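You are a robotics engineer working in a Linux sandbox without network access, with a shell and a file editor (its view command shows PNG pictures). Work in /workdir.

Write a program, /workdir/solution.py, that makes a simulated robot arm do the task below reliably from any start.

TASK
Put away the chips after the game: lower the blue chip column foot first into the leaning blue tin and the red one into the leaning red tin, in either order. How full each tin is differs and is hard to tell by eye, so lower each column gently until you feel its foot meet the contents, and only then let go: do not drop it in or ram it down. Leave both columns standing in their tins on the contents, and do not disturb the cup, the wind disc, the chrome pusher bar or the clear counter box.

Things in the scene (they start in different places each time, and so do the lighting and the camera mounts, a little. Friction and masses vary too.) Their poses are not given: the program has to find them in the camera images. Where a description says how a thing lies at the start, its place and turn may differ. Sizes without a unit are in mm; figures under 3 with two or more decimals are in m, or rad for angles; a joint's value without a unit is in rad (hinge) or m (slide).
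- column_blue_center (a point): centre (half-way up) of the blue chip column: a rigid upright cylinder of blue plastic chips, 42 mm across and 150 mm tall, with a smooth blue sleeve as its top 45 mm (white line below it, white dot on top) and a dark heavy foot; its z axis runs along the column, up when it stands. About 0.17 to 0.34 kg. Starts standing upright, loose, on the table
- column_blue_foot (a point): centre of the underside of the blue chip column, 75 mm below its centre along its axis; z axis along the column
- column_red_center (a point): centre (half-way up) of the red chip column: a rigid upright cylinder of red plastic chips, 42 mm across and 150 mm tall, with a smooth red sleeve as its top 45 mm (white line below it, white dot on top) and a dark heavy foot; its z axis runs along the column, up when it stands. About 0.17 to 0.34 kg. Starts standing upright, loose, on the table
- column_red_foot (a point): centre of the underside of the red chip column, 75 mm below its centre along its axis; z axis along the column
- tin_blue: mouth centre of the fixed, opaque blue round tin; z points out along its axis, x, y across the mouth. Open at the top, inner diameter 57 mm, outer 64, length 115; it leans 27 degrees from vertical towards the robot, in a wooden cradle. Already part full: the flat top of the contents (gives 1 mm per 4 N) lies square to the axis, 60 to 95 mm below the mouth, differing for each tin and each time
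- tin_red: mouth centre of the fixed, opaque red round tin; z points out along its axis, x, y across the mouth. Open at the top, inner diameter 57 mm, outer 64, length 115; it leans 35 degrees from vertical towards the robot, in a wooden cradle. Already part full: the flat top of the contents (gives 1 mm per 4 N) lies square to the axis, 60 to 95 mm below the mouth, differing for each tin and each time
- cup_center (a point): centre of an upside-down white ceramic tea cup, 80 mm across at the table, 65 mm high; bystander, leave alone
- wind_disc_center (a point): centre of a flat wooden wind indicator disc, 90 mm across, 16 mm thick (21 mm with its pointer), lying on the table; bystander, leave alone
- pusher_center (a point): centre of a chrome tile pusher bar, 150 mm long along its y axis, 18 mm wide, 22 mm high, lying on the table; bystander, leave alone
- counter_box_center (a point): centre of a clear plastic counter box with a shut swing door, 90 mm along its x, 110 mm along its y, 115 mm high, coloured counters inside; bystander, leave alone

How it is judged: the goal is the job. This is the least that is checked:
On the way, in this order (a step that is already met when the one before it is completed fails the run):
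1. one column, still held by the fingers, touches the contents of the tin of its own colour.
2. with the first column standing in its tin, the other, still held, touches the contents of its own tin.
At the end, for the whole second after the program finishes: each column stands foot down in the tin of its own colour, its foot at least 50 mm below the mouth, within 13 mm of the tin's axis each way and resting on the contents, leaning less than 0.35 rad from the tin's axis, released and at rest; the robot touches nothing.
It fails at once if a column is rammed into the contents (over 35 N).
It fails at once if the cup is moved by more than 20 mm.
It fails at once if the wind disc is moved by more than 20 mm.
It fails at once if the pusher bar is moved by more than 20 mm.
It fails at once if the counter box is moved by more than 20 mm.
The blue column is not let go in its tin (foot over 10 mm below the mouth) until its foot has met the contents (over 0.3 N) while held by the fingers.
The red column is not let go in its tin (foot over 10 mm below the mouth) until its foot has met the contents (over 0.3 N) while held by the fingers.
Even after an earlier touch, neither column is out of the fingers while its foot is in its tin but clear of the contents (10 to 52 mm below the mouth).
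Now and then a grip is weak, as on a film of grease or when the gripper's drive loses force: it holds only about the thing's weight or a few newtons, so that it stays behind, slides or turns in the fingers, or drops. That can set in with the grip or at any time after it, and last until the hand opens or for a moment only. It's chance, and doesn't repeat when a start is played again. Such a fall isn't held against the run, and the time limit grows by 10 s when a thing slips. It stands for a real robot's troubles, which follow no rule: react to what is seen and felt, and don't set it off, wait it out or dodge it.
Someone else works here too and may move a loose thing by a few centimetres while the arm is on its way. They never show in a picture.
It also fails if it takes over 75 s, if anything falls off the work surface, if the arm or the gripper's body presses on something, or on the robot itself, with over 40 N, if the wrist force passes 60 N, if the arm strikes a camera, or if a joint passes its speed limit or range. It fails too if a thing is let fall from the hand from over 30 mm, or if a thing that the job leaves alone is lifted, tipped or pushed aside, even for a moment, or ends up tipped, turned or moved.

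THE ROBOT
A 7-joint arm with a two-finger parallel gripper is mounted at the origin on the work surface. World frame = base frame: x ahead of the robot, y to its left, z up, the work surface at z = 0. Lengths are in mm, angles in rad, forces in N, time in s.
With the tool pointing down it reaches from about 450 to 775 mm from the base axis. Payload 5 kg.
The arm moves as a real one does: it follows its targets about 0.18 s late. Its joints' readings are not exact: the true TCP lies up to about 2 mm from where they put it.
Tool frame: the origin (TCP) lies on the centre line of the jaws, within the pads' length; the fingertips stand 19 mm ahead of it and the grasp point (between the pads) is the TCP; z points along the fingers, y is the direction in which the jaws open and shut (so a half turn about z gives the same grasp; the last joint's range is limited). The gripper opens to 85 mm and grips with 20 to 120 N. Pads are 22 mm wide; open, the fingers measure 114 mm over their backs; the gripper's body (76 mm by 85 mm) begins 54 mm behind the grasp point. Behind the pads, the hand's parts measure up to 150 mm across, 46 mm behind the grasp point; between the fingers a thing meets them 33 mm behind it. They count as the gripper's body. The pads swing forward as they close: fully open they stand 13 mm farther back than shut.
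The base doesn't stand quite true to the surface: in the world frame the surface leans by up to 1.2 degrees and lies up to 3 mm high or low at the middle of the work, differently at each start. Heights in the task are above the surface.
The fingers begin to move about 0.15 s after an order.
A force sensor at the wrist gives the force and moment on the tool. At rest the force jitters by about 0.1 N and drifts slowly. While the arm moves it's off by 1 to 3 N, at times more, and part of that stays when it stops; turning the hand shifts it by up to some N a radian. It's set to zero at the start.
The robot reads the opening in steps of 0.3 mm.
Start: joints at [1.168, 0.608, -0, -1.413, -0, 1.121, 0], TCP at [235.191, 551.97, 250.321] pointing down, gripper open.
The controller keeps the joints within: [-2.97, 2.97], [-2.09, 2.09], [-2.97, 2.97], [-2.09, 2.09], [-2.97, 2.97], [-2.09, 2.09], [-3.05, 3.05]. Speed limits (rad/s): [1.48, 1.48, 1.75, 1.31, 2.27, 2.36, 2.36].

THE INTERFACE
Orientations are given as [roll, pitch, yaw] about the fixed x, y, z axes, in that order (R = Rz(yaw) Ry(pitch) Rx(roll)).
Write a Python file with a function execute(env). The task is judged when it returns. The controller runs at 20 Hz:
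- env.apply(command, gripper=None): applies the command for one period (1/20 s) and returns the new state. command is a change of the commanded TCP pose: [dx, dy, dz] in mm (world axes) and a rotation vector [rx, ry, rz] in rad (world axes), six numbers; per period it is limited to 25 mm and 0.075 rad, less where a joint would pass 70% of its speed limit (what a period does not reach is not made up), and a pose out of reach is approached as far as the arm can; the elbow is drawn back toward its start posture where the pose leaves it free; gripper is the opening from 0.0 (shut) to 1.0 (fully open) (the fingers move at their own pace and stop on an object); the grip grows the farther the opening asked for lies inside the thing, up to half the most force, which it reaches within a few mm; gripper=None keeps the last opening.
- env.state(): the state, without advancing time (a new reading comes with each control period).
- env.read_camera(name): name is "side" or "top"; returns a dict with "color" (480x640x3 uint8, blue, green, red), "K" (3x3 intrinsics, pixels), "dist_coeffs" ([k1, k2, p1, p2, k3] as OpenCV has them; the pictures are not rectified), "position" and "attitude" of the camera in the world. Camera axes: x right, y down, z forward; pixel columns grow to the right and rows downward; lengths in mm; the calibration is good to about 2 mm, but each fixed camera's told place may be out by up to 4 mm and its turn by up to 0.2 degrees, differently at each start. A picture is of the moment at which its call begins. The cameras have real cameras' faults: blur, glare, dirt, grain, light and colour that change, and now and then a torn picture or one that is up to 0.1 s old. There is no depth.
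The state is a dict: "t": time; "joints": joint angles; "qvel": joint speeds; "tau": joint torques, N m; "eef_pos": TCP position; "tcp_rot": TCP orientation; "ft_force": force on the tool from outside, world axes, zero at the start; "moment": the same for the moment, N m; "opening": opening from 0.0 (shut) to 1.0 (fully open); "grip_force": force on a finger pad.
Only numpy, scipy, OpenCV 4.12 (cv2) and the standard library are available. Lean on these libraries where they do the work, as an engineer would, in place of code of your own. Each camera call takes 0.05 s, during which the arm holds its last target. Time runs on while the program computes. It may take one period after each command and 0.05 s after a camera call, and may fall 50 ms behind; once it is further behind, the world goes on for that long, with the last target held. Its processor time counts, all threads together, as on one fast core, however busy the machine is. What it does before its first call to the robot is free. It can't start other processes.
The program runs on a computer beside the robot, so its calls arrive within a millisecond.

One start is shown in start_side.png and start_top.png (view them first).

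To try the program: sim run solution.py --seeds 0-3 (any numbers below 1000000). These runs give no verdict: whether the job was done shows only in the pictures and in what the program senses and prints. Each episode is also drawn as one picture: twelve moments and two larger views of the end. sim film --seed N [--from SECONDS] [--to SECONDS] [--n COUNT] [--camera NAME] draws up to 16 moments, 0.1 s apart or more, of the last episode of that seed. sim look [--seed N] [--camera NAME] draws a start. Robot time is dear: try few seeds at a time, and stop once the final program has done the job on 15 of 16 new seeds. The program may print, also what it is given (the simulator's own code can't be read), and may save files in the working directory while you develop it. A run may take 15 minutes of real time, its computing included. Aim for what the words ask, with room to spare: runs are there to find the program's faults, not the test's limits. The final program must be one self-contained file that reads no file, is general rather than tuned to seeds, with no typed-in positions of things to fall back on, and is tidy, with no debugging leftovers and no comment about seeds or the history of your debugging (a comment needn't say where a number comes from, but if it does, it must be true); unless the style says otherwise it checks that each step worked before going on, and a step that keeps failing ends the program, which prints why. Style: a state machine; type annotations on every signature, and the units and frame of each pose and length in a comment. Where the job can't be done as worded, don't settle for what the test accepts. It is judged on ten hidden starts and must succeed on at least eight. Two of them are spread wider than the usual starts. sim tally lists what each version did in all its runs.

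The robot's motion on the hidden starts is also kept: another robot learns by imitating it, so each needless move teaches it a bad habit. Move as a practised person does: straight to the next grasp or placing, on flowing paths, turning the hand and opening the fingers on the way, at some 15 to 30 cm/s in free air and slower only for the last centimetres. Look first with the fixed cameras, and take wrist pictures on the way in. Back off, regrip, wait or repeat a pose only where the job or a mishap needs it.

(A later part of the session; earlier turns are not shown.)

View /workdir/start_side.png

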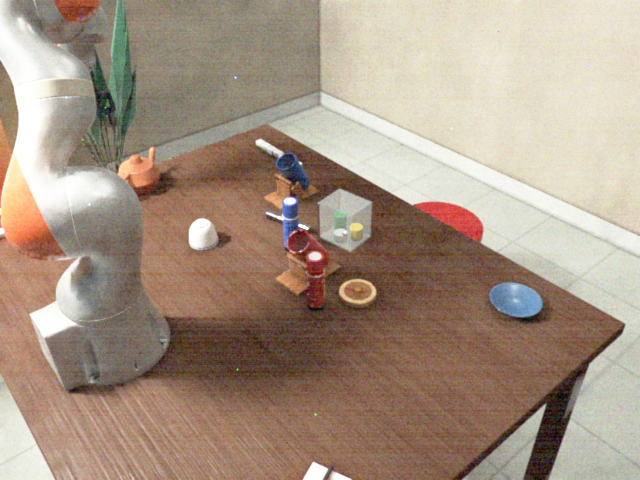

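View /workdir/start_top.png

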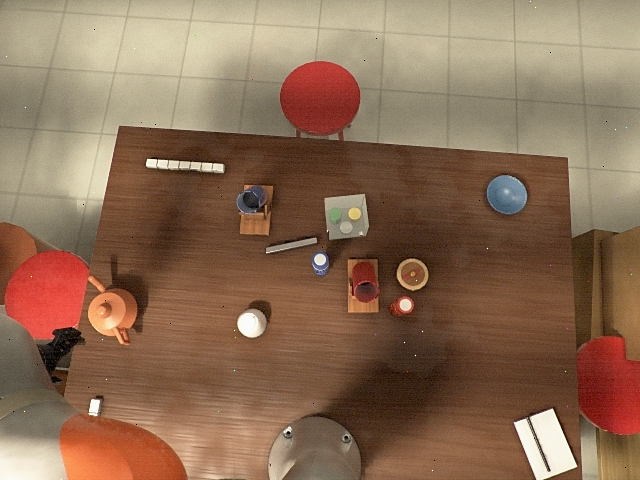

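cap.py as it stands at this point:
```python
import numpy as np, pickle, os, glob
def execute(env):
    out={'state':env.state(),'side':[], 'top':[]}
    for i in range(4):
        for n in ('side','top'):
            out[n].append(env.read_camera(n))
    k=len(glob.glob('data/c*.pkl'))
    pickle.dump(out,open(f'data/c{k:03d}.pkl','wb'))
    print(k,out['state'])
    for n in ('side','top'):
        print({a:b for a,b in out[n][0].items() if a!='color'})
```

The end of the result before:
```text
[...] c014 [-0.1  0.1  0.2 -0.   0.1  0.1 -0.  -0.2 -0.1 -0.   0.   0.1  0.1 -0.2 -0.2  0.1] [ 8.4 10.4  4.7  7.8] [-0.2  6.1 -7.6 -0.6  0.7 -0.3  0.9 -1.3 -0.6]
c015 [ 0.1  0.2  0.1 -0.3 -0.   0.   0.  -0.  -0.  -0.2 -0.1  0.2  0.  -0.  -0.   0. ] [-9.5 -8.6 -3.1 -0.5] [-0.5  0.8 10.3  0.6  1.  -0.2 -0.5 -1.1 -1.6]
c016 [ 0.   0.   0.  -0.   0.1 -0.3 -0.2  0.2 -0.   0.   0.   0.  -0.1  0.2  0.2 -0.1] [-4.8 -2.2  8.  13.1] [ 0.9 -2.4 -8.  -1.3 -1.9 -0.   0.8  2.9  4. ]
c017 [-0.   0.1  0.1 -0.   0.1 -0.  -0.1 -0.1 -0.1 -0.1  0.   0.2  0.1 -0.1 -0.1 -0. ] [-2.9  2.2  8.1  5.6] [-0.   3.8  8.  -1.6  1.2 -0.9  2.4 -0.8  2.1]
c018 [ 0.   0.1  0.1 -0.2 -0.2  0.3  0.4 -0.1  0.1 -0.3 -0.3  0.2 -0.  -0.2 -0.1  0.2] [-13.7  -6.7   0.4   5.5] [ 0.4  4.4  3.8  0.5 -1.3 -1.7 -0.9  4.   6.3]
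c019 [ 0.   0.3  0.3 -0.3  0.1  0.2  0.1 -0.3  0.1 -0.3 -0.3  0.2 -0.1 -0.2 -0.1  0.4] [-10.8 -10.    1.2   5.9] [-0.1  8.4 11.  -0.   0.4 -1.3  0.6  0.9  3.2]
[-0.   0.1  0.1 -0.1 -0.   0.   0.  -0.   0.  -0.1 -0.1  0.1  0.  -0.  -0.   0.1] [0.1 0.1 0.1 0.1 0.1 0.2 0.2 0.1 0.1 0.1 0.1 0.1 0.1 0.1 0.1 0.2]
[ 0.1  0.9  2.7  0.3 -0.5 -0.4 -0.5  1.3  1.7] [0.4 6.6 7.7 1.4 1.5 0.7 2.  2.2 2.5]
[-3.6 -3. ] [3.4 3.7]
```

```bash
cd /workdir; cat > solution.py <<'E'
"""Put the blue and the red chip column into their leaning tins.

Units: mm, rad, N, s. Poses are in the world (= robot base) frame unless a comment says otherwise.
A cylinder's own frame has its origin at the centre of its upper end (a column's top, a tin's
mouth) and z along its axis, pointing out of that end.
"""
from __future__ import annotations

from collections import deque
from dataclasses import dataclass, field
from enum import Enum, auto
from typing import Any, Callable

import cv2
import numpy as np
from scipy.optimize import least_squares
from scipy.spatial.transform import Rotation

Array = np.ndarray
UP = np.array([0.0, 0.0, 1.0])
COLOURS = ("blue", "red")
CAMERAS = ("top", "side")

# The things (mm, rad).
COLUMN_RADIUS, COLUMN_LENGTH = 21.0, 150.0
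DOT_RADIUS, LINE_DEPTH, FOOT_HEIGHT = 16.0, 46.5, 8.0  # a column's markings
TIN_RADIUS, TIN_BORE, TIN_LENGTH = 32.0, 28.5, 115.0
TIN_LEAN = {"blue": np.radians(27.0), "red": np.radians(35.0)}
MOUTH_HEIGHT = {"blue": 127.5, "red": 123.0}  # mm above the surface, on the cradle
SEARCH_X, SEARCH_Y = (300.0, 900.0), (-500.0, 500.0)  # mm, world: where things are looked for

# The arm (mm, rad, s).
PERIOD = 0.05
SHOULDER_HEIGHT, UPPER_ARM, FOREARM, WRIST_TO_TCP = 360.0, 420.0, 400.0, 280.4
JOINT_RANGE = np.array([2.97, 2.09, 2.97, 2.09, 2.97, 2.09, 3.05])
JOINT_SPEED = np.array([1.48, 1.48, 1.75, 1.31, 2.27, 2.36, 2.36])
FULL_OPENING = 85.0

# The motion (mm, mm/s, rad/s).
TRAVEL_SPEED, LIFT_SPEED, NEAR_SPEED, TURN_SPEED = 270.0, 200.0, 110.0, 1.0
ENTRY_SPEED, RIM_SPEED, BORE_SPEED, FEEL_SPEED = 75.0, 28.0, 55.0, 16.0
GRASP_DEPTH = 21.0  # TCP below the column's top, along its axis
STAND_OFF = 70.0  # TCP back from the grasp, along the fingers
ENTRY_GAP = 50.0  # column's foot outside the mouth where it joins the tin's axis


def unit(v: Array) -> Array:
    return v / np.maximum(np.linalg.norm(v, axis=-1, keepdims=True), 1e-9)


def turn(rotvec: Array) -> Array:
    """Rotation matrices of rotation vectors (rad)."""
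    return Rotation.from_rotvec(rotvec).as_matrix()


def rotvec_between(start: Array, end: Array) -> Array:
    """The turn (rad, world axes) that takes one rotation matrix to another."""
    return cv2.Rodrigues(end @ start.T)[0].ravel()


@dataclass
class Cylinder:
    top: Array  # mm: centre of a column's top or a tin's mouth
    axis: Array  # unit vector, out of that end

    def at(self, depth: float) -> Array:
        """The point on the axis (mm) that lies depth mm below the top."""
        return self.top - depth * self.axis


@dataclass
class Pose:
    p: Array  # mm: TCP position
    R: Array  # rotation matrix, tool axes to world axes

    def moved(self, shift: Array) -> Pose:
        return Pose(self.p + shift, self.R)

    def carry(self, held: Cylinder) -> Cylinder:
        """A cylinder given in the tool frame, in the world frame."""
        return Cylinder(self.p + self.R @ held.top, self.R @ held.axis)

    def relative(self, thing: Cylinder) -> Cylinder:
        """A cylinder given in the world frame, in the tool frame."""
        return Cylinder(self.R.T @ (thing.top - self.p), self.R.T @ thing.axis)


# ---------------------------------------------------------------- vision

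@dataclass
class Feature:
    """A curve on a cylinder across which a picture's map should change."""
    curve: Array  # (n, 6): points (mm) and tangents in the cylinder's frame, x towards the camera
    map_name: str
    high: float  # where the map is high and where it's low, in steps across the curve
    low: float
    weight: float


def arc(radius: float, depth: float, start_deg: float, stop_deg: float, n: int) -> Array:
    a = np.radians(start_deg + (stop_deg - start_deg) * (np.arange(n) + 0.5) / n)
    return np.c_[radius * np.cos(a), radius * np.sin(a), np.full(n, -depth), -np.sin(a), np.cos(a), np.zeros(n)]


def flanks(radius: float, first_depth: float, last_depth: float, n: int) -> Array:
    z, zero = -np.linspace(first_depth, last_depth, n), np.zeros(n)
    return np.r_[np.c_[zero, zero + radius, z, zero, zero, zero + 1], np.c_[zero, zero - radius, z, zero, zero, zero - 1]]


def column_model(colour: str, detail: int, held: bool = False) -> list[Feature]:
    """Outline, white line and white dot; of a held column only what shows below the fingers."""
    end = COLUMN_LENGTH - FOOT_HEIGHT
    outline = [flanks(COLUMN_RADIUS, 55.0 if held else 5.0, end - 7.0, 6 * detail),
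               arc(COLUMN_RADIUS, end, -90, 90, (4 if held else 2) * detail)]
    line = arc(COLUMN_RADIUS, LINE_DEPTH, -70, 70, 2 * detail)
    features = [Feature(line, "white", 0, 1.8, 0.15), Feature(line, "white", 0, -1.8, 0.15)]
    if not held:
        outline.append(arc(COLUMN_RADIUS, 0.0, 90, 270, 2 * detail))
        features.append(Feature(arc(DOT_RADIUS, 0.0, 0, 360, 4 * detail), "white", 1, -1, 0.6))
    return features + [Feature(np.vstack(outline), colour, 1, -1, 1.0)]


def tin_model(colour: str, detail: int) -> list[Feature]:
    """Outline and the light rim."""
    outline = np.r_[flanks(TIN_RADIUS, 8.0, TIN_LENGTH - 8.0, 4 * detail), arc(TIN_RADIUS, 0.0, 90, 270, 5 * detail),
                    arc(TIN_RADIUS, TIN_LENGTH, -90, 90, 4 * detail)]
    rim = arc((TIN_RADIUS + TIN_BORE) / 2, 0.0, 0, 360, 10 * detail)
    return [Feature(outline, colour, 1, -1, 1.0), Feature(rim, "light", 0, 1.5, 0.35), Feature(rim, "light", 0, -1.5, 0.35)]


def tin_axes(colour: str, yaws: Array) -> Array:
    lean = TIN_LEAN[colour]
    return np.c_[-np.sin(lean) * np.cos(yaws), -np.sin(lean) * np.sin(yaws), np.full(len(yaws), np.cos(lean))]


class Picture:
    """One camera's view as colour maps that depend little on the light."""

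    def __init__(self, shots: list[dict[str, Any]], correction: Array) -> None:
        """correction: shift (mm) and turn (mrad), world axes, of the camera from its told pose."""
        self.K, self.distortion = shots[0]["K"], shots[0]["dist_coeffs"]
        self.told = Pose(np.asarray(shots[0]["position"], float), Rotation.from_euler("xyz", shots[0]["attitude"]).as_matrix())
        self.correct(correction)
        image = shots[0]["color"]
        if len(shots) == 3:  # the median of three is rid of a torn picture and of some grain
            a, b, c = (shot["color"] for shot in shots)
            image = cv2.max(cv2.min(a, b), cv2.min(cv2.max(a, b), c))
        self.image = image
        b, g, r = cv2.split(cv2.GaussianBlur(image.astype(np.float32), (0, 0), 0.7))
        total = b + g + r + 30.0
        self.maps = {"red": (r - g - np.abs(g - b)) / total, "blue": 0.8 * (b - r) / total,
                     "white": 0.3 * np.log(np.minimum(np.minimum(b, r), g) + 40.0), "light": 0.5 * np.log(total + 60.0)}
        self.soft_maps: dict[str, Array] = {}

    def correct(self, correction: Array) -> None:
        self.position = self.told.p + correction[:3]
        self.rotation = turn(correction[3:] / 1000) @ self.told.R

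    def project(self, points: Array) -> Array:
        """Pixels of world points (mm); much faster on large batches than cv2.projectPoints."""
        q = (points - self.position.astype(points.dtype)) @ self.rotation.astype(points.dtype)
        x, y = q[..., 0] / q[..., 2], q[..., 1] / q[..., 2]
        k1, k2, p1, p2, k3 = map(float, self.distortion)
        r2 = x * x + y * y
        gain = 1 + r2 * (k1 + r2 * (k2 + r2 * k3))
        u = x * gain + 2 * p1 * x * y + p2 * (r2 + 2 * x * x)
        v = y * gain + p1 * (r2 + 2 * y * y) + 2 * p2 * x * y
        (fx, _, cx), (_, fy, cy) = self.K[:2].tolist()
        return np.stack([u * fx + cx, v * fy + cy], -1)

    def across(self, point: Array) -> Array:
        """Two unit vectors (rows, world axes) square to the line of sight to a point (mm)."""
        sight = unit(point - self.position)
        right = unit(np.cross(self.rotation[:, 1], sight))
        return np.array([right, np.cross(sight, right)])

    def sample(self, name: str, pixels: Array, coarse: bool) -> Array:
        if coarse and name not in self.soft_maps:
            self.soft_maps[name] = cv2.GaussianBlur(self.maps[name], (0, 0), 1.2)
        values = (self.soft_maps if coarse else self.maps)[name]
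        return cv2.remap(values, pixels.astype(np.float32), None, cv2.INTER_LINEAR, borderMode=cv2.BORDER_REPLICATE)

    def match(self, model: list[Feature], tops: Array, axes: Array, coarse: bool = False) -> Array:
        """How well the model fits at each of the cylinder poses; about 0 for nothing, 1 for a clear view."""
        axes = np.broadcast_to(axes, tops.shape)
        facing = unit(np.cross(np.cross(axes, self.position - tops), axes))
        frames = np.stack([facing, np.cross(axes, facing), axes], 1).astype(np.float32)
        step = 2.4 if coarse else 1.2  # pixels
        score = np.zeros(len(tops))
        for feature in model:
            curve = feature.curve.astype(np.float32)
            points = tops[:, None].astype(np.float32) + curve[:, :3] @ frames
            pixels = self.project(points)
            along = self.project(points + curve[:, 3:] @ frames) - pixels
            inward = np.stack([along[..., 1], -along[..., 0]], -1) * (step / (np.hypot(along[..., :1], along[..., 1:]) + 1e-6))
            contrast = (self.sample(feature.map_name, pixels + feature.high * inward, coarse)
                        - self.sample(feature.map_name, pixels + feature.low * inward, coarse))
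            score += feature.weight * np.mean(contrast / (np.abs(contrast) + 0.1), 1)
        return score


def climb(score: Callable[[Array], Array], start: Array, spread: list[float], rounds: int = 7, n: int = 64) -> tuple[Array, float]:
    """Cross-entropy search for the best-scoring parameters near a start, in batches."""
    rng = np.random.default_rng(0)
    mean, covariance = np.array(start, float), np.diag(np.square(spread))
    for _ in range(rounds):
        trials = rng.multivariate_normal(mean, covariance, n, method="cholesky")
        trials[0] = mean
        best = trials[np.argsort(-score(trials))[:n // 8]]
        covariance = 0.125 * covariance + 0.75 * (best - mean).T @ (best - mean) / len(best)
        mean = best.mean(0)
    return mean, float(score(mean[None])[0])


def search_table(pictures: list[Picture], model: list[Feature], height: float, axis: Array, avoid: list[Array]) -> Array:
    """The best place (mm) on the table for a cylinder with its top at this height."""
    grid = np.stack(np.meshgrid(np.arange(*SEARCH_X, 9.0), np.arange(*SEARCH_Y, 9.0), [height], indexing="ij"), -1)[:, :, 0]
    maps = [p.match(model, grid.reshape(-1, 3), axis, coarse=True).reshape(grid.shape[:2]) for p in pictures]
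    score = sum(m + cv2.dilate(m, np.ones((3, 3))) for m in maps)  # the cameras needn't quite agree
    for point in avoid:
        score[np.linalg.norm(grid[..., :2] - point[:2], axis=-1) < TIN_RADIUS + COLUMN_RADIUS] = -np.inf
    return grid.reshape(-1, 3)[np.argmax(score)]


def fit_in_each(pictures: list[Picture], model: list[Feature], top: Array, axes: Callable[[Array], Array]) -> tuple[Array, float, Array]:
    """Pixels of a cylinder's top in each picture, its yaw (rad) and each picture's match."""
    bases = [p.across(top) for p in pictures]

    def one(i: int, shifts: Array, yaws: Array) -> Array:
        return pictures[i].match(model, top + shifts @ bases[i], axes(yaws))

    first = [climb(lambda x: one(i, x[:, :2], x[:, 2]), np.zeros(3), [6, 6, 0.12], 6)[0] for i in range(2)]
    start = np.r_[first[0][:2], first[1][:2], (first[0][2] + first[1][2]) / 2]
    x, _ = climb(lambda x: one(0, x[:, :2], x[:, 4]) + one(1, x[:, 2:4], x[:, 4]), start, [1, 1, 1, 1, 0.05], 6, 80)
    shifts = x[:4].reshape(2, 2)
    pixels = np.array([pictures[i].project(top + shifts[i] @ bases[i]) for i in range(2)])
    return pixels, float(x[4]), np.array([one(i, shifts[i:i + 1], x[4:])[0] for i in range(2)])


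@dataclass
class Scene:
    tins: dict[str, Cylinder]
    columns: dict[str, Cylinder]
    surface: Array  # z = surface . (1, x, y), mm
    corrections: dict[str, Array]  # per camera, see Picture
    placed: set[str] = field(default_factory=set)

    def height(self, points: Array) -> Array:
        """z of the surface (mm) under points (mm)."""
        return self.surface[0] + points[..., :2] @ self.surface[1:]

    def normal(self) -> Array:
        return unit(np.r_[-self.surface[1:], 1.0])


def find_scene(pictures: list[Picture]) -> Scene | None:
    """Find the tins and the columns, then fit them, the surface and the cameras' errors together."""
    guesses, fits = [], []
    for colour in COLOURS:
        guesses.append(search_table(pictures, tin_model(colour, 1), MOUTH_HEIGHT[colour], tin_axes(colour, np.zeros(1)), []))
        fits.append(fit_in_each(pictures, tin_model(colour, 3), guesses[-1], lambda yaws: tin_axes(colour, yaws)))
    for colour in COLOURS:
        guesses.append(search_table(pictures, column_model(colour, 1), COLUMN_LENGTH, UP, guesses[:2]))
        fits.append(fit_in_each(pictures, column_model(colour, 3), guesses[-1], lambda yaws: UP))
    guess, pixels, matches = np.array(guesses), np.array([f[0] for f in fits]), np.array([f[2] for f in fits])
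    if matches.sum(1).min() < 0.5:
        return None
    middle = guess[:, :2].mean(0)
    pixel_error = 0.25 / np.clip(matches, 0.05, 0.7)
    expected = np.r_[1.7, 0.01, 0.01, np.tile([2.3, 2.3, 2.3, 2.0, 2.0, 2.0], 2)]  # surface, then both cameras

    def unpack(x: Array) -> tuple[Array, Array, Array]:
        xy, errors = x[:8].reshape(4, 2), x[8:] * expected
        surface = np.r_[errors[0] - middle @ errors[1:3], errors[1:3]]
        return np.c_[xy, guess[:, 2] + surface[0] + xy @ surface[1:]], surface, errors[3:].reshape(2, 6)

    def residuals(x: Array) -> Array:
        tops, _, corrections = unpack(x)
        misses = []
        for i, picture in enumerate(pictures):
            picture.correct(corrections[i])
            miss = (picture.project(tops) - pixels[:, i]) / pixel_error[:, i, None]
            misses.append((miss / (1 + (miss / 2) ** 2) ** 0.25).ravel())
        return np.concatenate(misses + [x[8:]])

    solution = least_squares(residuals, np.r_[guess[:, :2].ravel(), np.zeros(len(expected))], method="lm", xtol=1e-4)
    if solution.cost > 40.0:
        return None
    tops, surface, corrections = unpack(solution.x)
    scene = Scene({}, {}, surface, dict(zip(CAMERAS, corrections)))
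    for i, colour in enumerate(COLOURS):
        scene.tins[colour] = Cylinder(tops[i], tin_axes(colour, np.array([fits[i][1]]))[0])
        scene.columns[colour] = Cylinder(tops[2 + i], scene.normal())
    return scene


def track_standing(pictures: list[Picture], scene: Scene, colour: str) -> tuple[Cylinder, float]:
    """The standing column near where it last was, and its match."""
    last = scene.columns[colour].top

    def score(model: list[Feature], xy: Array, coarse: bool) -> Array:
        tops = np.c_[xy, scene.height(xy) + COLUMN_LENGTH]
        return np.mean([p.match(model, tops, scene.normal(), coarse) for p in pictures], 0)

    grid = last[:2] + np.mgrid[-72:73:6, -72:73:6].reshape(2, -1).T
    start = grid[np.argmax(score(column_model(colour, 1), grid, True))]
    model = column_model(colour, 3)
    xy, quality = climb(lambda x: score(model, x, False), start, [4, 4], 5, 48)
    return Cylinder(np.r_[xy, scene.height(xy) + COLUMN_LENGTH], scene.normal()), quality


def track_held(picture: Picture, colour: str, hand: Pose, held: Cylinder) -> tuple[Cylinder, float]:
    """The held column (tool frame) as the picture shows it, and its match.

    Between the pads a column can slide along its axis and swing about the tool's y axis."""
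    column, jaw = hand.carry(held), hand.R[:, 1]
    reach = float((column.top - hand.p) @ column.axis)
    pivot, sideways, across = column.at(reach), np.cross(jaw, column.axis), picture.across(column.top)

    def axes(swings: Array) -> Array:
        return np.cos(swings)[:, None] * column.axis + np.sin(swings)[:, None] * sideways

    slide, swing = np.mgrid[-40:21:4.0, -0.72:0.73:0.04].reshape(2, -1)
    tops = pivot + (reach + slide[:, None]) * axes(swing)
    best = np.argmax(picture.match(column_model(colour, 1, True), tops, axes(swing), coarse=True))
    model = column_model(colour, 3, True)
    x, quality = climb(lambda x: picture.match(model, tops[best] + x[:, :2] @ across, axes(x[:, 2])),
                       np.array([0, 0, swing[best]]), [3, 3, 0.03])
    axis = axes(x[2:])[0]
    seen = across @ (tops[best] - pivot - reach * axis) + x[:2]
    # One camera gives two of three coordinates: share them out by how uncertain each direction is.
    doubt = np.array([np.cross(jaw, axis) * 2.0, jaw * 2.5, axis * (3.0 + abs(slide[best]))])  # mm
    prior = doubt.T @ doubt
    shift = prior @ across.T @ np.linalg.solve(across @ prior @ across.T + 0.7 * np.eye(2), seen)
    return hand.relative(Cylinder(pivot + reach * axis + shift, axis)), quality


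# ---------------------------------------------------------------- the arm

def joint_angles(p: Array, R: Array) -> Array:
    """Joints (rad) for TCP poses (batches allowed), with the elbow up as in the start posture."""
    wrist = p - WRIST_TO_TCP * R[..., 2] - SHOULDER_HEIGHT * UP
    q1 = np.arctan2(wrist[..., 1], wrist[..., 0])
    bend = np.arccos(np.clip((np.sum(wrist ** 2, -1) - UPPER_ARM ** 2 - FOREARM ** 2) / (2 * UPPER_ARM * FOREARM), -1, 1))
    q2 = np.arctan2(np.hypot(wrist[..., 0], wrist[..., 1]), wrist[..., 2]) - np.arctan2(FOREARM * np.sin(bend), UPPER_ARM + FOREARM * np.cos(bend))
    m = np.swapaxes(Rotation.from_euler("ZY", np.stack([q1, q2 + bend], -1)).as_matrix(), -1, -2) @ R
    return np.stack([q1, q2, 0 * q1, -bend, np.arctan2(m[..., 1, 2], m[..., 0, 2]), np.arccos(np.clip(m[..., 2, 2], -1, 1)),
                     np.arctan2(-m[..., 2, 1], m[..., 2, 0])], -1)


def joint_margin(q: Array) -> Array:
    """Distance (rad) from the joints' limits, from a straight elbow and from a straight wrist."""
    return np.minimum(np.min(JOINT_RANGE - np.abs(q), -1), np.minimum(-q[..., 3], q[..., 5]) - 0.25)


Waypoint = tuple[Pose, float]  # a pose and the speed (mm/s) on the way to it


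class Arm:
    """Follows waypoints. A lead point runs along the straight legs and the arm is sent its moving
    average, which rounds the corners and ramps the speed, also when the route changes on the way."""

    BLEND_PERIODS = 8

    def __init__(self, env: Any) -> None:
        self.env = env
        self.state = env.state()
        self.sent = self.lead = self.pose
        self.route: deque[Waypoint] = deque()
        self.trail = deque([self.sent] * self.BLEND_PERIODS, self.BLEND_PERIODS)
        self.jaws = FULL_OPENING  # mm asked for

    @property
    def pose(self) -> Pose:
        return Pose(np.array(self.state["eef_pos"]), Rotation.from_euler("xyz", self.state["tcp_rot"]).as_matrix())

    @property
    def time(self) -> float:
        return float(self.state["t"])

    @property
    def gap(self) -> float:
        """The opening in mm."""
        return float(self.state["opening"]) * FULL_OPENING

    @property
    def wrench(self) -> Array:
        """Force (N) and moment (N mm) on the tool, world axes."""
        return np.r_[self.state["ft_force"], 1000 * np.asarray(self.state["moment"])]

    @property
    def busy(self) -> bool:
        return bool(self.route) or self.trail[0] is not self.lead

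    def follow(self, route: list[Waypoint]) -> None:
        self.route = deque(route)

    def halt(self, at: Pose) -> None:
        self.route.clear()
        self.lead = at
        self.trail.extend([at] * self.BLEND_PERIODS)

    def shift(self, shift: Array) -> None:
        """Move the present target and all that follows it (mm)."""
        self.route = deque((pose.moved(shift), speed) for pose, speed in self.route)
        self.trail.extend([pose.moved(shift) for pose in self.trail])
        self.lead = self.trail[-1]

    def _advance_lead(self) -> None:
        time_left = PERIOD
        while self.route and time_left > 1e-6:
            (goal, speed), lead = self.route[0], self.lead
            shift, rotvec = goal.p - lead.p, rotvec_between(lead.R, goal.R)
            needed = max(np.linalg.norm(shift) / speed, np.linalg.norm(rotvec) / TURN_SPEED, 1e-6)
            probe = min(1.0, PERIOD / needed)
            q = joint_angles(np.array([lead.p, lead.p + probe * shift]), np.array([lead.R, turn(probe * rotvec) @ lead.R]))
            change = np.abs((q[1] - q[0] + np.pi) % (2 * np.pi) - np.pi)
            needed = max(needed, np.max(change / (0.6 * JOINT_SPEED)) / probe)
            if needed <= time_left:
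                self.lead = self.route.popleft()[0]
            else:
                self.lead = Pose(lead.p + time_left / needed * shift, turn(time_left / needed * rotvec) @ lead.R)
            time_left -= needed
        self.trail.append(self.lead)

    def step(self) -> None:
        """One control period."""
        self._advance_lead()
        shift = np.mean([pose.p for pose in self.trail], 0) - self.sent.p
        rotvec = np.mean([rotvec_between(self.sent.R, pose.R) for pose in self.trail], 0)
        self.state = self.env.apply(np.r_[shift, rotvec], gripper=self.jaws / FULL_OPENING)
        self.sent = Pose(self.sent.p + shift, turn(rotvec) @ self.sent.R)

    def wait(self, seconds: float) -> None:
        for _ in range(round(seconds / PERIOD)):
            self.step()


# ---------------------------------------------------------------- planning

# Spheres round the hand, tool frame: x, y, z, radius (mm).
HAND = np.array([[0, y * side, z, r] for side in (1, -1) for y, z, r in ((42, 0, 14), (46, -22, 16), (52, -46, 21))]
                + [[0, 0, -88, 50], [0, 0, -150, 52], [0, 0, -215, 65], [0, 0, -280, 80]], float)
POINTING_DOWN = np.diag([1.0, -1.0, -1.0])


def spheres(thing: Cylinder, depths: Array, radius: float) -> Array:
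    return np.c_[thing.top - depths[:, None] * thing.axis, np.full(len(depths), radius)]


def column_spheres(column: Cylinder) -> Array:
    return spheres(column, np.linspace(12.0, COLUMN_LENGTH - 12.0, 7), 24.0)


def obstacles(columns: list[Cylinder], tins: list[Cylinder]) -> Array:
    return np.vstack([column_spheres(c) for c in columns] + [spheres(t, np.linspace(18.0, 100.0, 4), 36.0) for t in tins])


def clearance(p: Array, R: Array, body: Array, things: Array) -> Array:
    """Least gap (mm) between the body's spheres (tool frame) and the things' at each pose."""
    centres = p[:, None] + body[:, :3] @ np.swapaxes(R, 1, 2)
    squares = np.sum(centres ** 2, -1)[..., None] + np.sum(things[:, :3] ** 2, -1) - 2 * centres @ things[:, :3].T
    return np.min(np.sqrt(np.maximum(squares, 0.0)) - body[:, 3, None] - things[:, 3], (1, 2))


def frames_along(axis: Array, rolls: Array) -> Array:
    """Frames with z along the axis; at roll 0 their y axis is level and x points as far up as it can."""
    level = unit(np.cross(axis, UP)) if axis[2] < 0.99 else unit(np.cross(axis, [1.0, 0.0, 0.0]))
    return np.c_[np.cross(level, axis), level, axis] @ turn(rolls[:, None] * UP)


def hand_poses(target: Cylinder, held: Cylinder, rolls: Array) -> tuple[Array, Array]:
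    """TCP poses that put a held column (tool frame) at a target, for each roll (rad) about its axis."""
    jaw = unit(np.cross(np.cross(held.axis, [0.0, -1.0, 0.0]), held.axis))
    R = frames_along(target.axis, rolls) @ np.array([np.cross(jaw, held.axis), jaw, held.axis])
    return target.top - R @ held.top, R


def pitched_hold(pitch: float) -> Cylinder:
    """A column in the tool frame, gripped by its sleeve with the fingers at an angle (rad) to it."""
    axis = np.array([-np.sin(pitch), 0.0, -np.cos(pitch)])
    return Cylinder(GRASP_DEPTH * axis, axis)


def in_tin(tin: Cylinder, depth: float) -> Cylinder:
    """A column on the tin's axis, its foot depth mm below the mouth."""
    return Cylinder(tin.at(depth - COLUMN_LENGTH), tin.axis)


def shortfall(value: Array, wanted: float) -> Array:
    return np.maximum(1.0 - value / wanted, 0.0) ** 2


def pose_cost(p: Array, R: Array, things: Array) -> Array:
    return 6.0 * shortfall(clearance(p, R, HAND, things), 20.0) + 6.0 * shortfall(joint_margin(joint_angles(p, R)), 0.15)


def plan_insertion(tin: Cylinder, held: Cylinder, things: Array) -> tuple[Pose, float]:
    """The TCP pose with the held column's foot in the mouth, and its cost."""
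    rolls = np.radians([0.0, 20.0, -20.0, 40.0, -40.0, 180.0])
    p, R = hand_poses(in_tin(tin, 0.0), held, rolls)
    depths = np.array([-ENTRY_GAP, 0.0, 50.0, 95.0])
    along = (p - depths[:, None, None] * tin.axis).reshape(-1, 3)
    cost = pose_cost(along, np.tile(R, (len(depths), 1, 1)), things).reshape(len(depths), -1).max(0) + np.abs(np.sin(rolls))
    cost += 0.3 * np.abs(joint_angles(p, R)[:, 6])
    best = int(np.argmin(cost))
    return Pose(p[best], R[best]), float(cost[best])


def plan_grasp(column: Cylinder, tin: Cylinder, others: list[Cylinder], tins: list[Cylinder]) -> tuple[Pose, float]:
    """The TCP pose to grip a column at, and its cost. The fingers are pitched so that the arm can
    follow the tin's axis later, and turned clear of the neighbours."""
    things, plans = obstacles(others, tins), []
    for pitch in np.radians([15.0, 22.0, 29.0, 36.0]):
        held = pitched_hold(pitch)
        insertion, cost = plan_insertion(tin, held, obstacles(others, [t for t in tins if t is not tin]))
        p, R = hand_poses(column, held, np.radians(np.arange(-120.0, 121.0, 10.0)))
        turning = Rotation.from_matrix(R @ insertion.R.T).magnitude()
        costs = cost + pitch + turning + np.maximum(pose_cost(p, R, things), pose_cost(p - STAND_OFF * R[..., 2], R, things))
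        best = int(np.argmin(costs))
        plans.append((Pose(p[best], R[best]), float(costs[best])))
    return min(plans, key=lambda plan: plan[1])


def leg_clearance(start: Pose, end: Pose, body: Array, things: Array) -> Array:
    share = np.linspace(0.0, 1.0, 20)[:, None]
    return clearance(start.p + share * (end.p - start.p), turn(share * rotvec_between(start.R, end.R)) @ start.R, body, things)


def cross_over(start: Pose, end: Pose, body: Array, things: Array) -> list[Pose]:
    """Poses, raised no more than needed, between which the body passes clear of the things."""
    lowest = min(start.p[2], end.p[2])
    for height in lowest + np.arange(0.0, 151.0, 15.0):
        first, last = (pose.moved(max(height - pose.p[2], 0.0) * UP) for pose in (start, end))
        if leg_clearance(first, last, body, things).min() > 15.0:
            break
    return [first, last]


# ---------------------------------------------------------------- the job

class State(Enum):
    SURVEY = auto()
    REACH = auto()
    GRIP = auto()
    CARRY = auto()
    INSERT = auto()
    RELEASE = auto()
    FINISH = auto()
    DONE = auto()


class GiveUp(Exception):
    """A step keeps failing."""


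class Job:
    def __init__(self, env: Any) -> None:
        self.env, self.arm = env, Arm(env)
        self.lead_in: list[Waypoint] = []

    def run(self) -> None:
        state = State.SURVEY
        while state is not State.DONE:
            print(f"{self.arm.time:5.2f} {state.name}")
            state = getattr(self, state.name.lower())()

    def picture(self, camera: str) -> Picture:
        return Picture([self.env.read_camera(camera)], self.scene.corrections[camera])

    def others(self) -> list[Cylinder]:
        return [c for k, c in self.scene.columns.items() if k != self.colour]

    def survey(self) -> State:
        shots = [[self.env.read_camera(c) for c in CAMERAS] for _ in range(3)]
        scene = find_scene([Picture(list(s), np.zeros(6)) for s in zip(*shots)])
        if scene is None:
            raise GiveUp("not found")
        self.scene = scene
        tins = list(scene.tins.values())

        def cost(first: str, second: str) -> float:
            stops = np.array([self.arm.pose.p, scene.columns[first].top, scene.tins[first].top, scene.columns[second].top, scene.tins[second].top])
            return (np.linalg.norm(np.diff(stops, axis=0), axis=1).sum() / 400.0
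                    + plan_grasp(scene.columns[first], scene.tins[first], [scene.columns[second]], tins)[1]
                    + plan_grasp(scene.columns[second], scene.tins[second], [in_tin(scene.tins[first], 60.0)], tins)[1])

        self.colour = min((COLOURS, COLOURS[::-1]), key=lambda order: cost(*order))[0]
        print(scene)
        return State.REACH

    def reach(self) -> State:
        arm, scene = self.arm, self.scene
        tins = list(scene.tins.values())
        self.grasp, cost = plan_grasp(scene.columns[self.colour], scene.tins[self.colour], self.others(), tins)
        self.held = self.grasp.relative(scene.columns[self.colour])
        print(self.colour, cost, self.held)
        above = self.grasp.moved(-STAND_OFF * self.grasp.R[:, 2])
        start = self.lead_in[-1][0] if self.lead_in else arm.lead
        first, last = cross_over(start, above, HAND, obstacles(list(scene.columns.values()), tins))
        arm.follow(self.lead_in + [(first, LIFT_SPEED), (last, TRAVEL_SPEED), (above, LIFT_SPEED), (self.grasp, NEAR_SPEED)])
        self.lead_in = []
        marks = [300, 200, 140, 90, 55]
        while arm.busy or np.linalg.norm(arm.pose.p - self.grasp.p) > 4.0:
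            arm.step()
            distance = np.linalg.norm(arm.pose.p - self.grasp.p)
            if marks and distance < marks[0]:
                marks = [m for m in marks if m <= distance]
                column, quality = track_standing([self.picture("side")], scene, self.colour)
                moved = column.top - scene.columns[self.colour].top
                print(f"  {arm.time:.2f} d={distance:.0f}", moved.round(1), round(quality, 2))
                if quality > 0.4 and np.linalg.norm(moved) > 6.0:
                    scene.columns[self.colour] = column
                    return State.REACH
        return State.GRIP

    def grip(self) -> State:
        arm = self.arm
        arm.jaws = 0.0
        for _ in range(30):
            arm.step()
            if arm.state["grip_force"] > 40:
                break
        self.held = arm.pose.relative(self.scene.columns[self.colour])
        self.held.top[1] = 0.0
        return State.CARRY

    def carry(self) -> State:
        arm, scene = self.arm, self.scene
        tin, tins = scene.tins[self.colour], list(scene.tins.values())
        self.mouth, cost = plan_insertion(tin, self.held, obstacles(self.others(), [t for t in tins if t is not tin]))
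        entry = self.mouth.moved(ENTRY_GAP * tin.axis)
        first, last = cross_over(arm.lead.moved(155 * UP), entry, np.r_[HAND, column_spheres(self.held)], obstacles(self.others(), tins))
        arm.follow([(first, LIFT_SPEED), (last, TRAVEL_SPEED), (entry, LIFT_SPEED)]
                   + [(self.mouth.moved(-d * tin.axis), v) for d, v in ((-10, ENTRY_SPEED), (6, RIM_SPEED), (48, BORE_SPEED), (105, FEEL_SPEED))])
        looked = False
        while np.linalg.norm(arm.pose.p - self.mouth.p) > 30:
            arm.step()
            if arm.gap < 35:
                arm.halt(arm.sent)
                arm.wait(2)
                for c in CAMERAS:
                    self.picture(c)
                raise GiveUp("lost")
            if not looked and arm.pose.p[2] > self.grasp.p[2] + 15:
                looked = True
                held, quality = track_held(self.picture("side"), self.colour, arm.pose, self.held)
                print("  lift", (held.top - self.held.top).round(1), np.degrees(np.cross(self.held.axis, held.axis)[1]).round(1), round(quality, 2))
        hand = arm.pose
        held, quality = track_held(self.picture("side"), self.colour, hand, self.held)
        error = hand.carry(held).at(COLUMN_LENGTH) - hand.carry(self.held).at(COLUMN_LENGTH)
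        print("  held", (held.top - self.held.top).round(1), np.degrees(np.cross(self.held.axis, held.axis)[1]).round(1), round(quality, 2), error.round(1))
        if quality > 0.3:
            self.held = held
            arm.shift(-(error - (error @ tin.axis) * tin.axis))
        return State.INSERT

    def insert(self) -> State:
        arm, tin = self.arm, self.scene.tins[self.colour]
        history = []
        while arm.busy:
            arm.step()
            depth = (tin.top - arm.pose.carry(self.held).at(COLUMN_LENGTH)) @ tin.axis
            history.append(arm.wrench)
            if depth < -10:
                rest = np.mean(history[-3:], 0)
                continue
            if (arm.wrench - rest)[:3] @ tin.axis > 4.0:
                arm.halt(arm.pose)
                print("  touch at", depth, (arm.wrench - rest).round(1))
                arm.wait(0.3)
                if depth < 52:
                    raise GiveUp("blocked")
                self.scene.columns[self.colour] = in_tin(tin, depth)
                return State.RELEASE
        raise GiveUp("no contents")

    def release(self) -> State:
        arm = self.arm
        arm.jaws = FULL_OPENING
        while arm.gap < 60:
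            arm.step()
        self.scene.placed.add(self.colour)
        self.lead_in = [(arm.lead.moved(-STAND_OFF * arm.lead.R[:, 2]), LIFT_SPEED)]
        if len(self.scene.placed) == 2:
            return State.FINISH
        self.colour = next(c for c in COLOURS if c not in self.scene.placed)
        return State.REACH

    def finish(self) -> State:
        self.arm.follow(self.lead_in)
        while self.arm.busy:
            self.arm.step()
        self.picture("side")
        return State.DONE


def execute(env: Any) -> None:
    try:
        Job(env).run()
    except GiveUp as reason:
        print(f"Stopped: {reason}")
E
cat > wrap.txt <<'E'

import pickle as _pk, glob as _gl, time as _tm
_execute=execute
class _Log:
    def __init__(s,env): s.e=env; s.log=[]; s.pics=[]
    def state(s): return s.e.state()
    def apply(s,c,gripper=None):
        st=s.e.apply(c,gripper=gripper); s.log.append((np.array(c),gripper,st)); return st
    def read_camera(s,n):
        st=s.e.state(); r=s.e.read_camera(n); s.pics.append((n,st,r)); return r
def execute(env):
    L=_Log(env); k=len(_gl.glob('data/r*.pkl')); print('log',k)
    try: _execute(L)
    finally: _pk.dump((L.log,L.pics),open(f'data/r{k:03d}.pkl','wb'))
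E
cat > t3.py <<'E'
from solution import *
import pickle,glob,time
np.set_printoptions(precision=2,suppress=True,linewidth=200)
print(joint_angles(np.array([235.19,551.97,250.32]),Rotation.from_euler('xyz',[np.pi,0,1.168]).as_matrix()))
for f in sorted(glob.glob('data/c*.pkl')):
    d=pickle.load(open(f,'rb'));t0=time.process_time()
    s=find_scene([Picture(d[n][:3],np.zeros(6)) for n in CAMERAS]);t1=time.process_time()
    out=f'{f[5:9]} {t1-t0:.2f}'
    for a,b in(COLOURS,COLOURS[::-1]):
      for k,o in((a,s.columns[b]),(b,in_tin(s.tins[a],60))):
        t1=time.process_time();g,c=plan_grasp(s.columns[k],s.tins[k],[o],list(s.tins.values()));t2=time.process_time()
        h=g.relative(s.columns[k]);i,_=plan_insertion(s.tins[k],h,obstacles([o],[]))
        out+=f' | {k} c={c:.1f} pitch={np.degrees(np.arcsin(-h.axis[0])):.0f} yaw={np.degrees(np.arctan2(g.R[1,0],g.R[0,0])):.0f} q4={joint_angles(i.p,i.R)[3]:.2f}'
    print(out,round(t2-t1,3))
E
OMP_NUM_THREADS=1 python3 t3.py
```

```text
[ 1.17  0.61  0.   -1.41 -0.    1.12  0.  ]
c000 0.48 | blue c=0.9 pitch=15 yaw=-10 q4=-1.39 | red c=1.2 pitch=15 yaw=10 q4=-1.77 | red c=1.2 pitch=15 yaw=10 q4=-1.77 | blue c=0.9 pitch=15 yaw=-10 q4=-1.39 0.005
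c001 0.49 | blue c=1.0 pitch=15 yaw=20 q4=-1.33 | red c=1.1 pitch=15 yaw=0 q4=-1.57 | red c=1.1 pitch=15 yaw=0 q4=-1.57 | blue c=1.0 pitch=15 yaw=20 q4=-1.33 0.006
c002 0.56 | blue c=0.9 pitch=15 yaw=0 q4=-1.83 | red c=1.0 pitch=15 yaw=-10 q4=-1.80 | red c=1.0 pitch=15 yaw=-10 q4=-1.80 | blue c=2.4 pitch=22 yaw=-100 q4=-1.73 0.007
c003 0.51 | blue c=1.0 pitch=15 yaw=-10 q4=-1.57 | red c=1.1 pitch=22 yaw=-10 q4=-1.90 | red c=1.1 pitch=22 yaw=-10 q4=-1.90 | blue c=1.0 pitch=15 yaw=-10 q4=-1.57 0.008
c004 0.43 | blue c=0.8 pitch=15 yaw=0 q4=-1.51 | red c=0.9 pitch=15 yaw=-10 q4=-1.89 | red c=0.9 pitch=15 yaw=-10 q4=-1.89 | blue c=2.7 pitch=36 yaw=110 q4=-1.13 0.007
c005 0.47 | blue c=0.9 pitch=15 yaw=0 q4=-1.55 | red c=1.3 pitch=15 yaw=-10 q4=-1.80 | red c=1.3 pitch=15 yaw=-10 q4=-1.80 | blue c=0.9 pitch=15 yaw=0 q4=-1.55 0.006
c006 0.51 | blue c=1.0 pitch=15 yaw=-30 q4=-1.68 | red c=1.2 pitch=29 yaw=-0 q4=-1.84 | red c=1.2 pitch=29 yaw=10 q4=-1.84 | blue c=1.2 pitch=15 yaw=40 q4=-1.68 0.006
c007 0.51 | blue c=0.8 pitch=15 yaw=10 q4=-1.68 | red c=1.1 pitch=15 yaw=-0 q4=-1.77 | red c=1.1 pitch=15 yaw=-0 q4=-1.77 | blue c=0.8 pitch=15 yaw=10 q4=-1.68 0.006
c008 0.43 | blue c=0.8 pitch=15 yaw=0 q4=-1.90 | red c=1.7 pitch=22 yaw=70 q4=-1.74 | red c=1.0 pitch=15 yaw=10 q4=-1.84 | blue c=0.8 pitch=15 yaw=0 q4=-1.90 0.005
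c009 0.40 | blue c=1.1 pitch=15 yaw=40 q4=-1.92 | red c=1.0 pitch=15 yaw=30 q4=-1.69 | red c=0.9 pitch=15 yaw=10 q4=-1.69 | blue c=1.1 pitch=15 yaw=40 q4=-1.92 0.007
c010 0.46 | blue c=0.9 pitch=15 yaw=-10 q4=-1.54 | red c=1.2 pitch=15 yaw=10 q4=-1.88 | red c=1.2 pitch=15 yaw=10 q4=-1.88 | blue c=0.9 pitch=15 yaw=-10 q4=-1.54 0.004
c011 0.42 | blue c=0.7 pitch=15 yaw=-10 q4=-1.77 | red c=1.3 pitch=15 yaw=-10 q4=-1.77 | red c=1.3 pitch=15 yaw=-10 q4=-1.77 | blue c=0.7 pitch=15 yaw=-10 q4=-1.77 0.004
c012 0.37 | blue c=1.6 pitch=36 yaw=30 q4=-1.89 | red c=1.1 pitch=29 yaw=-10 q4=-1.89 | red c=1.1 pitch=29 yaw=-10 q4=-1.89 | blue c=1.6 pitch=36 yaw=30 q4=-1.89 0.007
c013 0.51 | blue c=1.0 pitch=22 yaw=-10 q4=-1.95 | red c=1.2 pitch=15 yaw=-10 q4=-1.83 | red c=1.2 pitch=15 yaw=-10 q4=-1.83 | blue c=1.0 pitch=22 yaw=-10 q4=-1.95 0.006
c014 0.52 | blue c=1.0 pitch=15 yaw=10 q4=-1.69 | red c=1.0 pitch=22 yaw=10 q4=-1.89 | red c=1.0 pitch=22 yaw=10 q4=-1.89 | blue c=1.0 pitch=15 yaw=10 q4=-1.69 0.007
c015 0.43 | blue c=0.9 pitch=15 yaw=-10 q4=-1.58 | red c=1.2 pitch=22 yaw=0 q4=-1.92 | red c=1.2 pitch=22 yaw=0 q4=-1.92 | blue c=0.9 pitch=15 yaw=-10 q4=-1.58 0.006
c016 0.54 | blue c=0.8 pitch=15 yaw=-0 q4=-1.50 | red c=1.0 pitch=15 yaw=10 q4=-1.92 | red c=1.0 pitch=15 yaw=10 q4=-1.92 | blue c=0.8 pitch=15 yaw=-0 q4=-1.50 0.007
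c017 0.56 | blue c=0.8 pitch=15 yaw=0 q4=-1.90 | red c=1.3 pitch=22 yaw=10 q4=-1.93 | red c=1.3 pitch=22 yaw=10 q4=-1.93 | blue c=0.8 pitch=15 yaw=0 q4=-1.90 0.007
c018 0.59 | blue c=0.8 pitch=15 yaw=-10 q4=-1.51 | red c=1.0 pitch=15 yaw=0 q4=-1.88 | red c=1.0 pitch=15 yaw=0 q4=-1.88 | blue c=0.8 pitch=15 yaw=-10 q4=-1.51 0.009
c019 0.53 | blue c=0.8 pitch=15 yaw=-10 q4=-1.59 | red c=1.4 pitch=36 yaw=0 q4=-1.88 | red c=1.4 pitch=36 yaw=0 q4=-1.88 | blue c=0.8 pitch=15 yaw=-10 q4=-1.59 0.005
```

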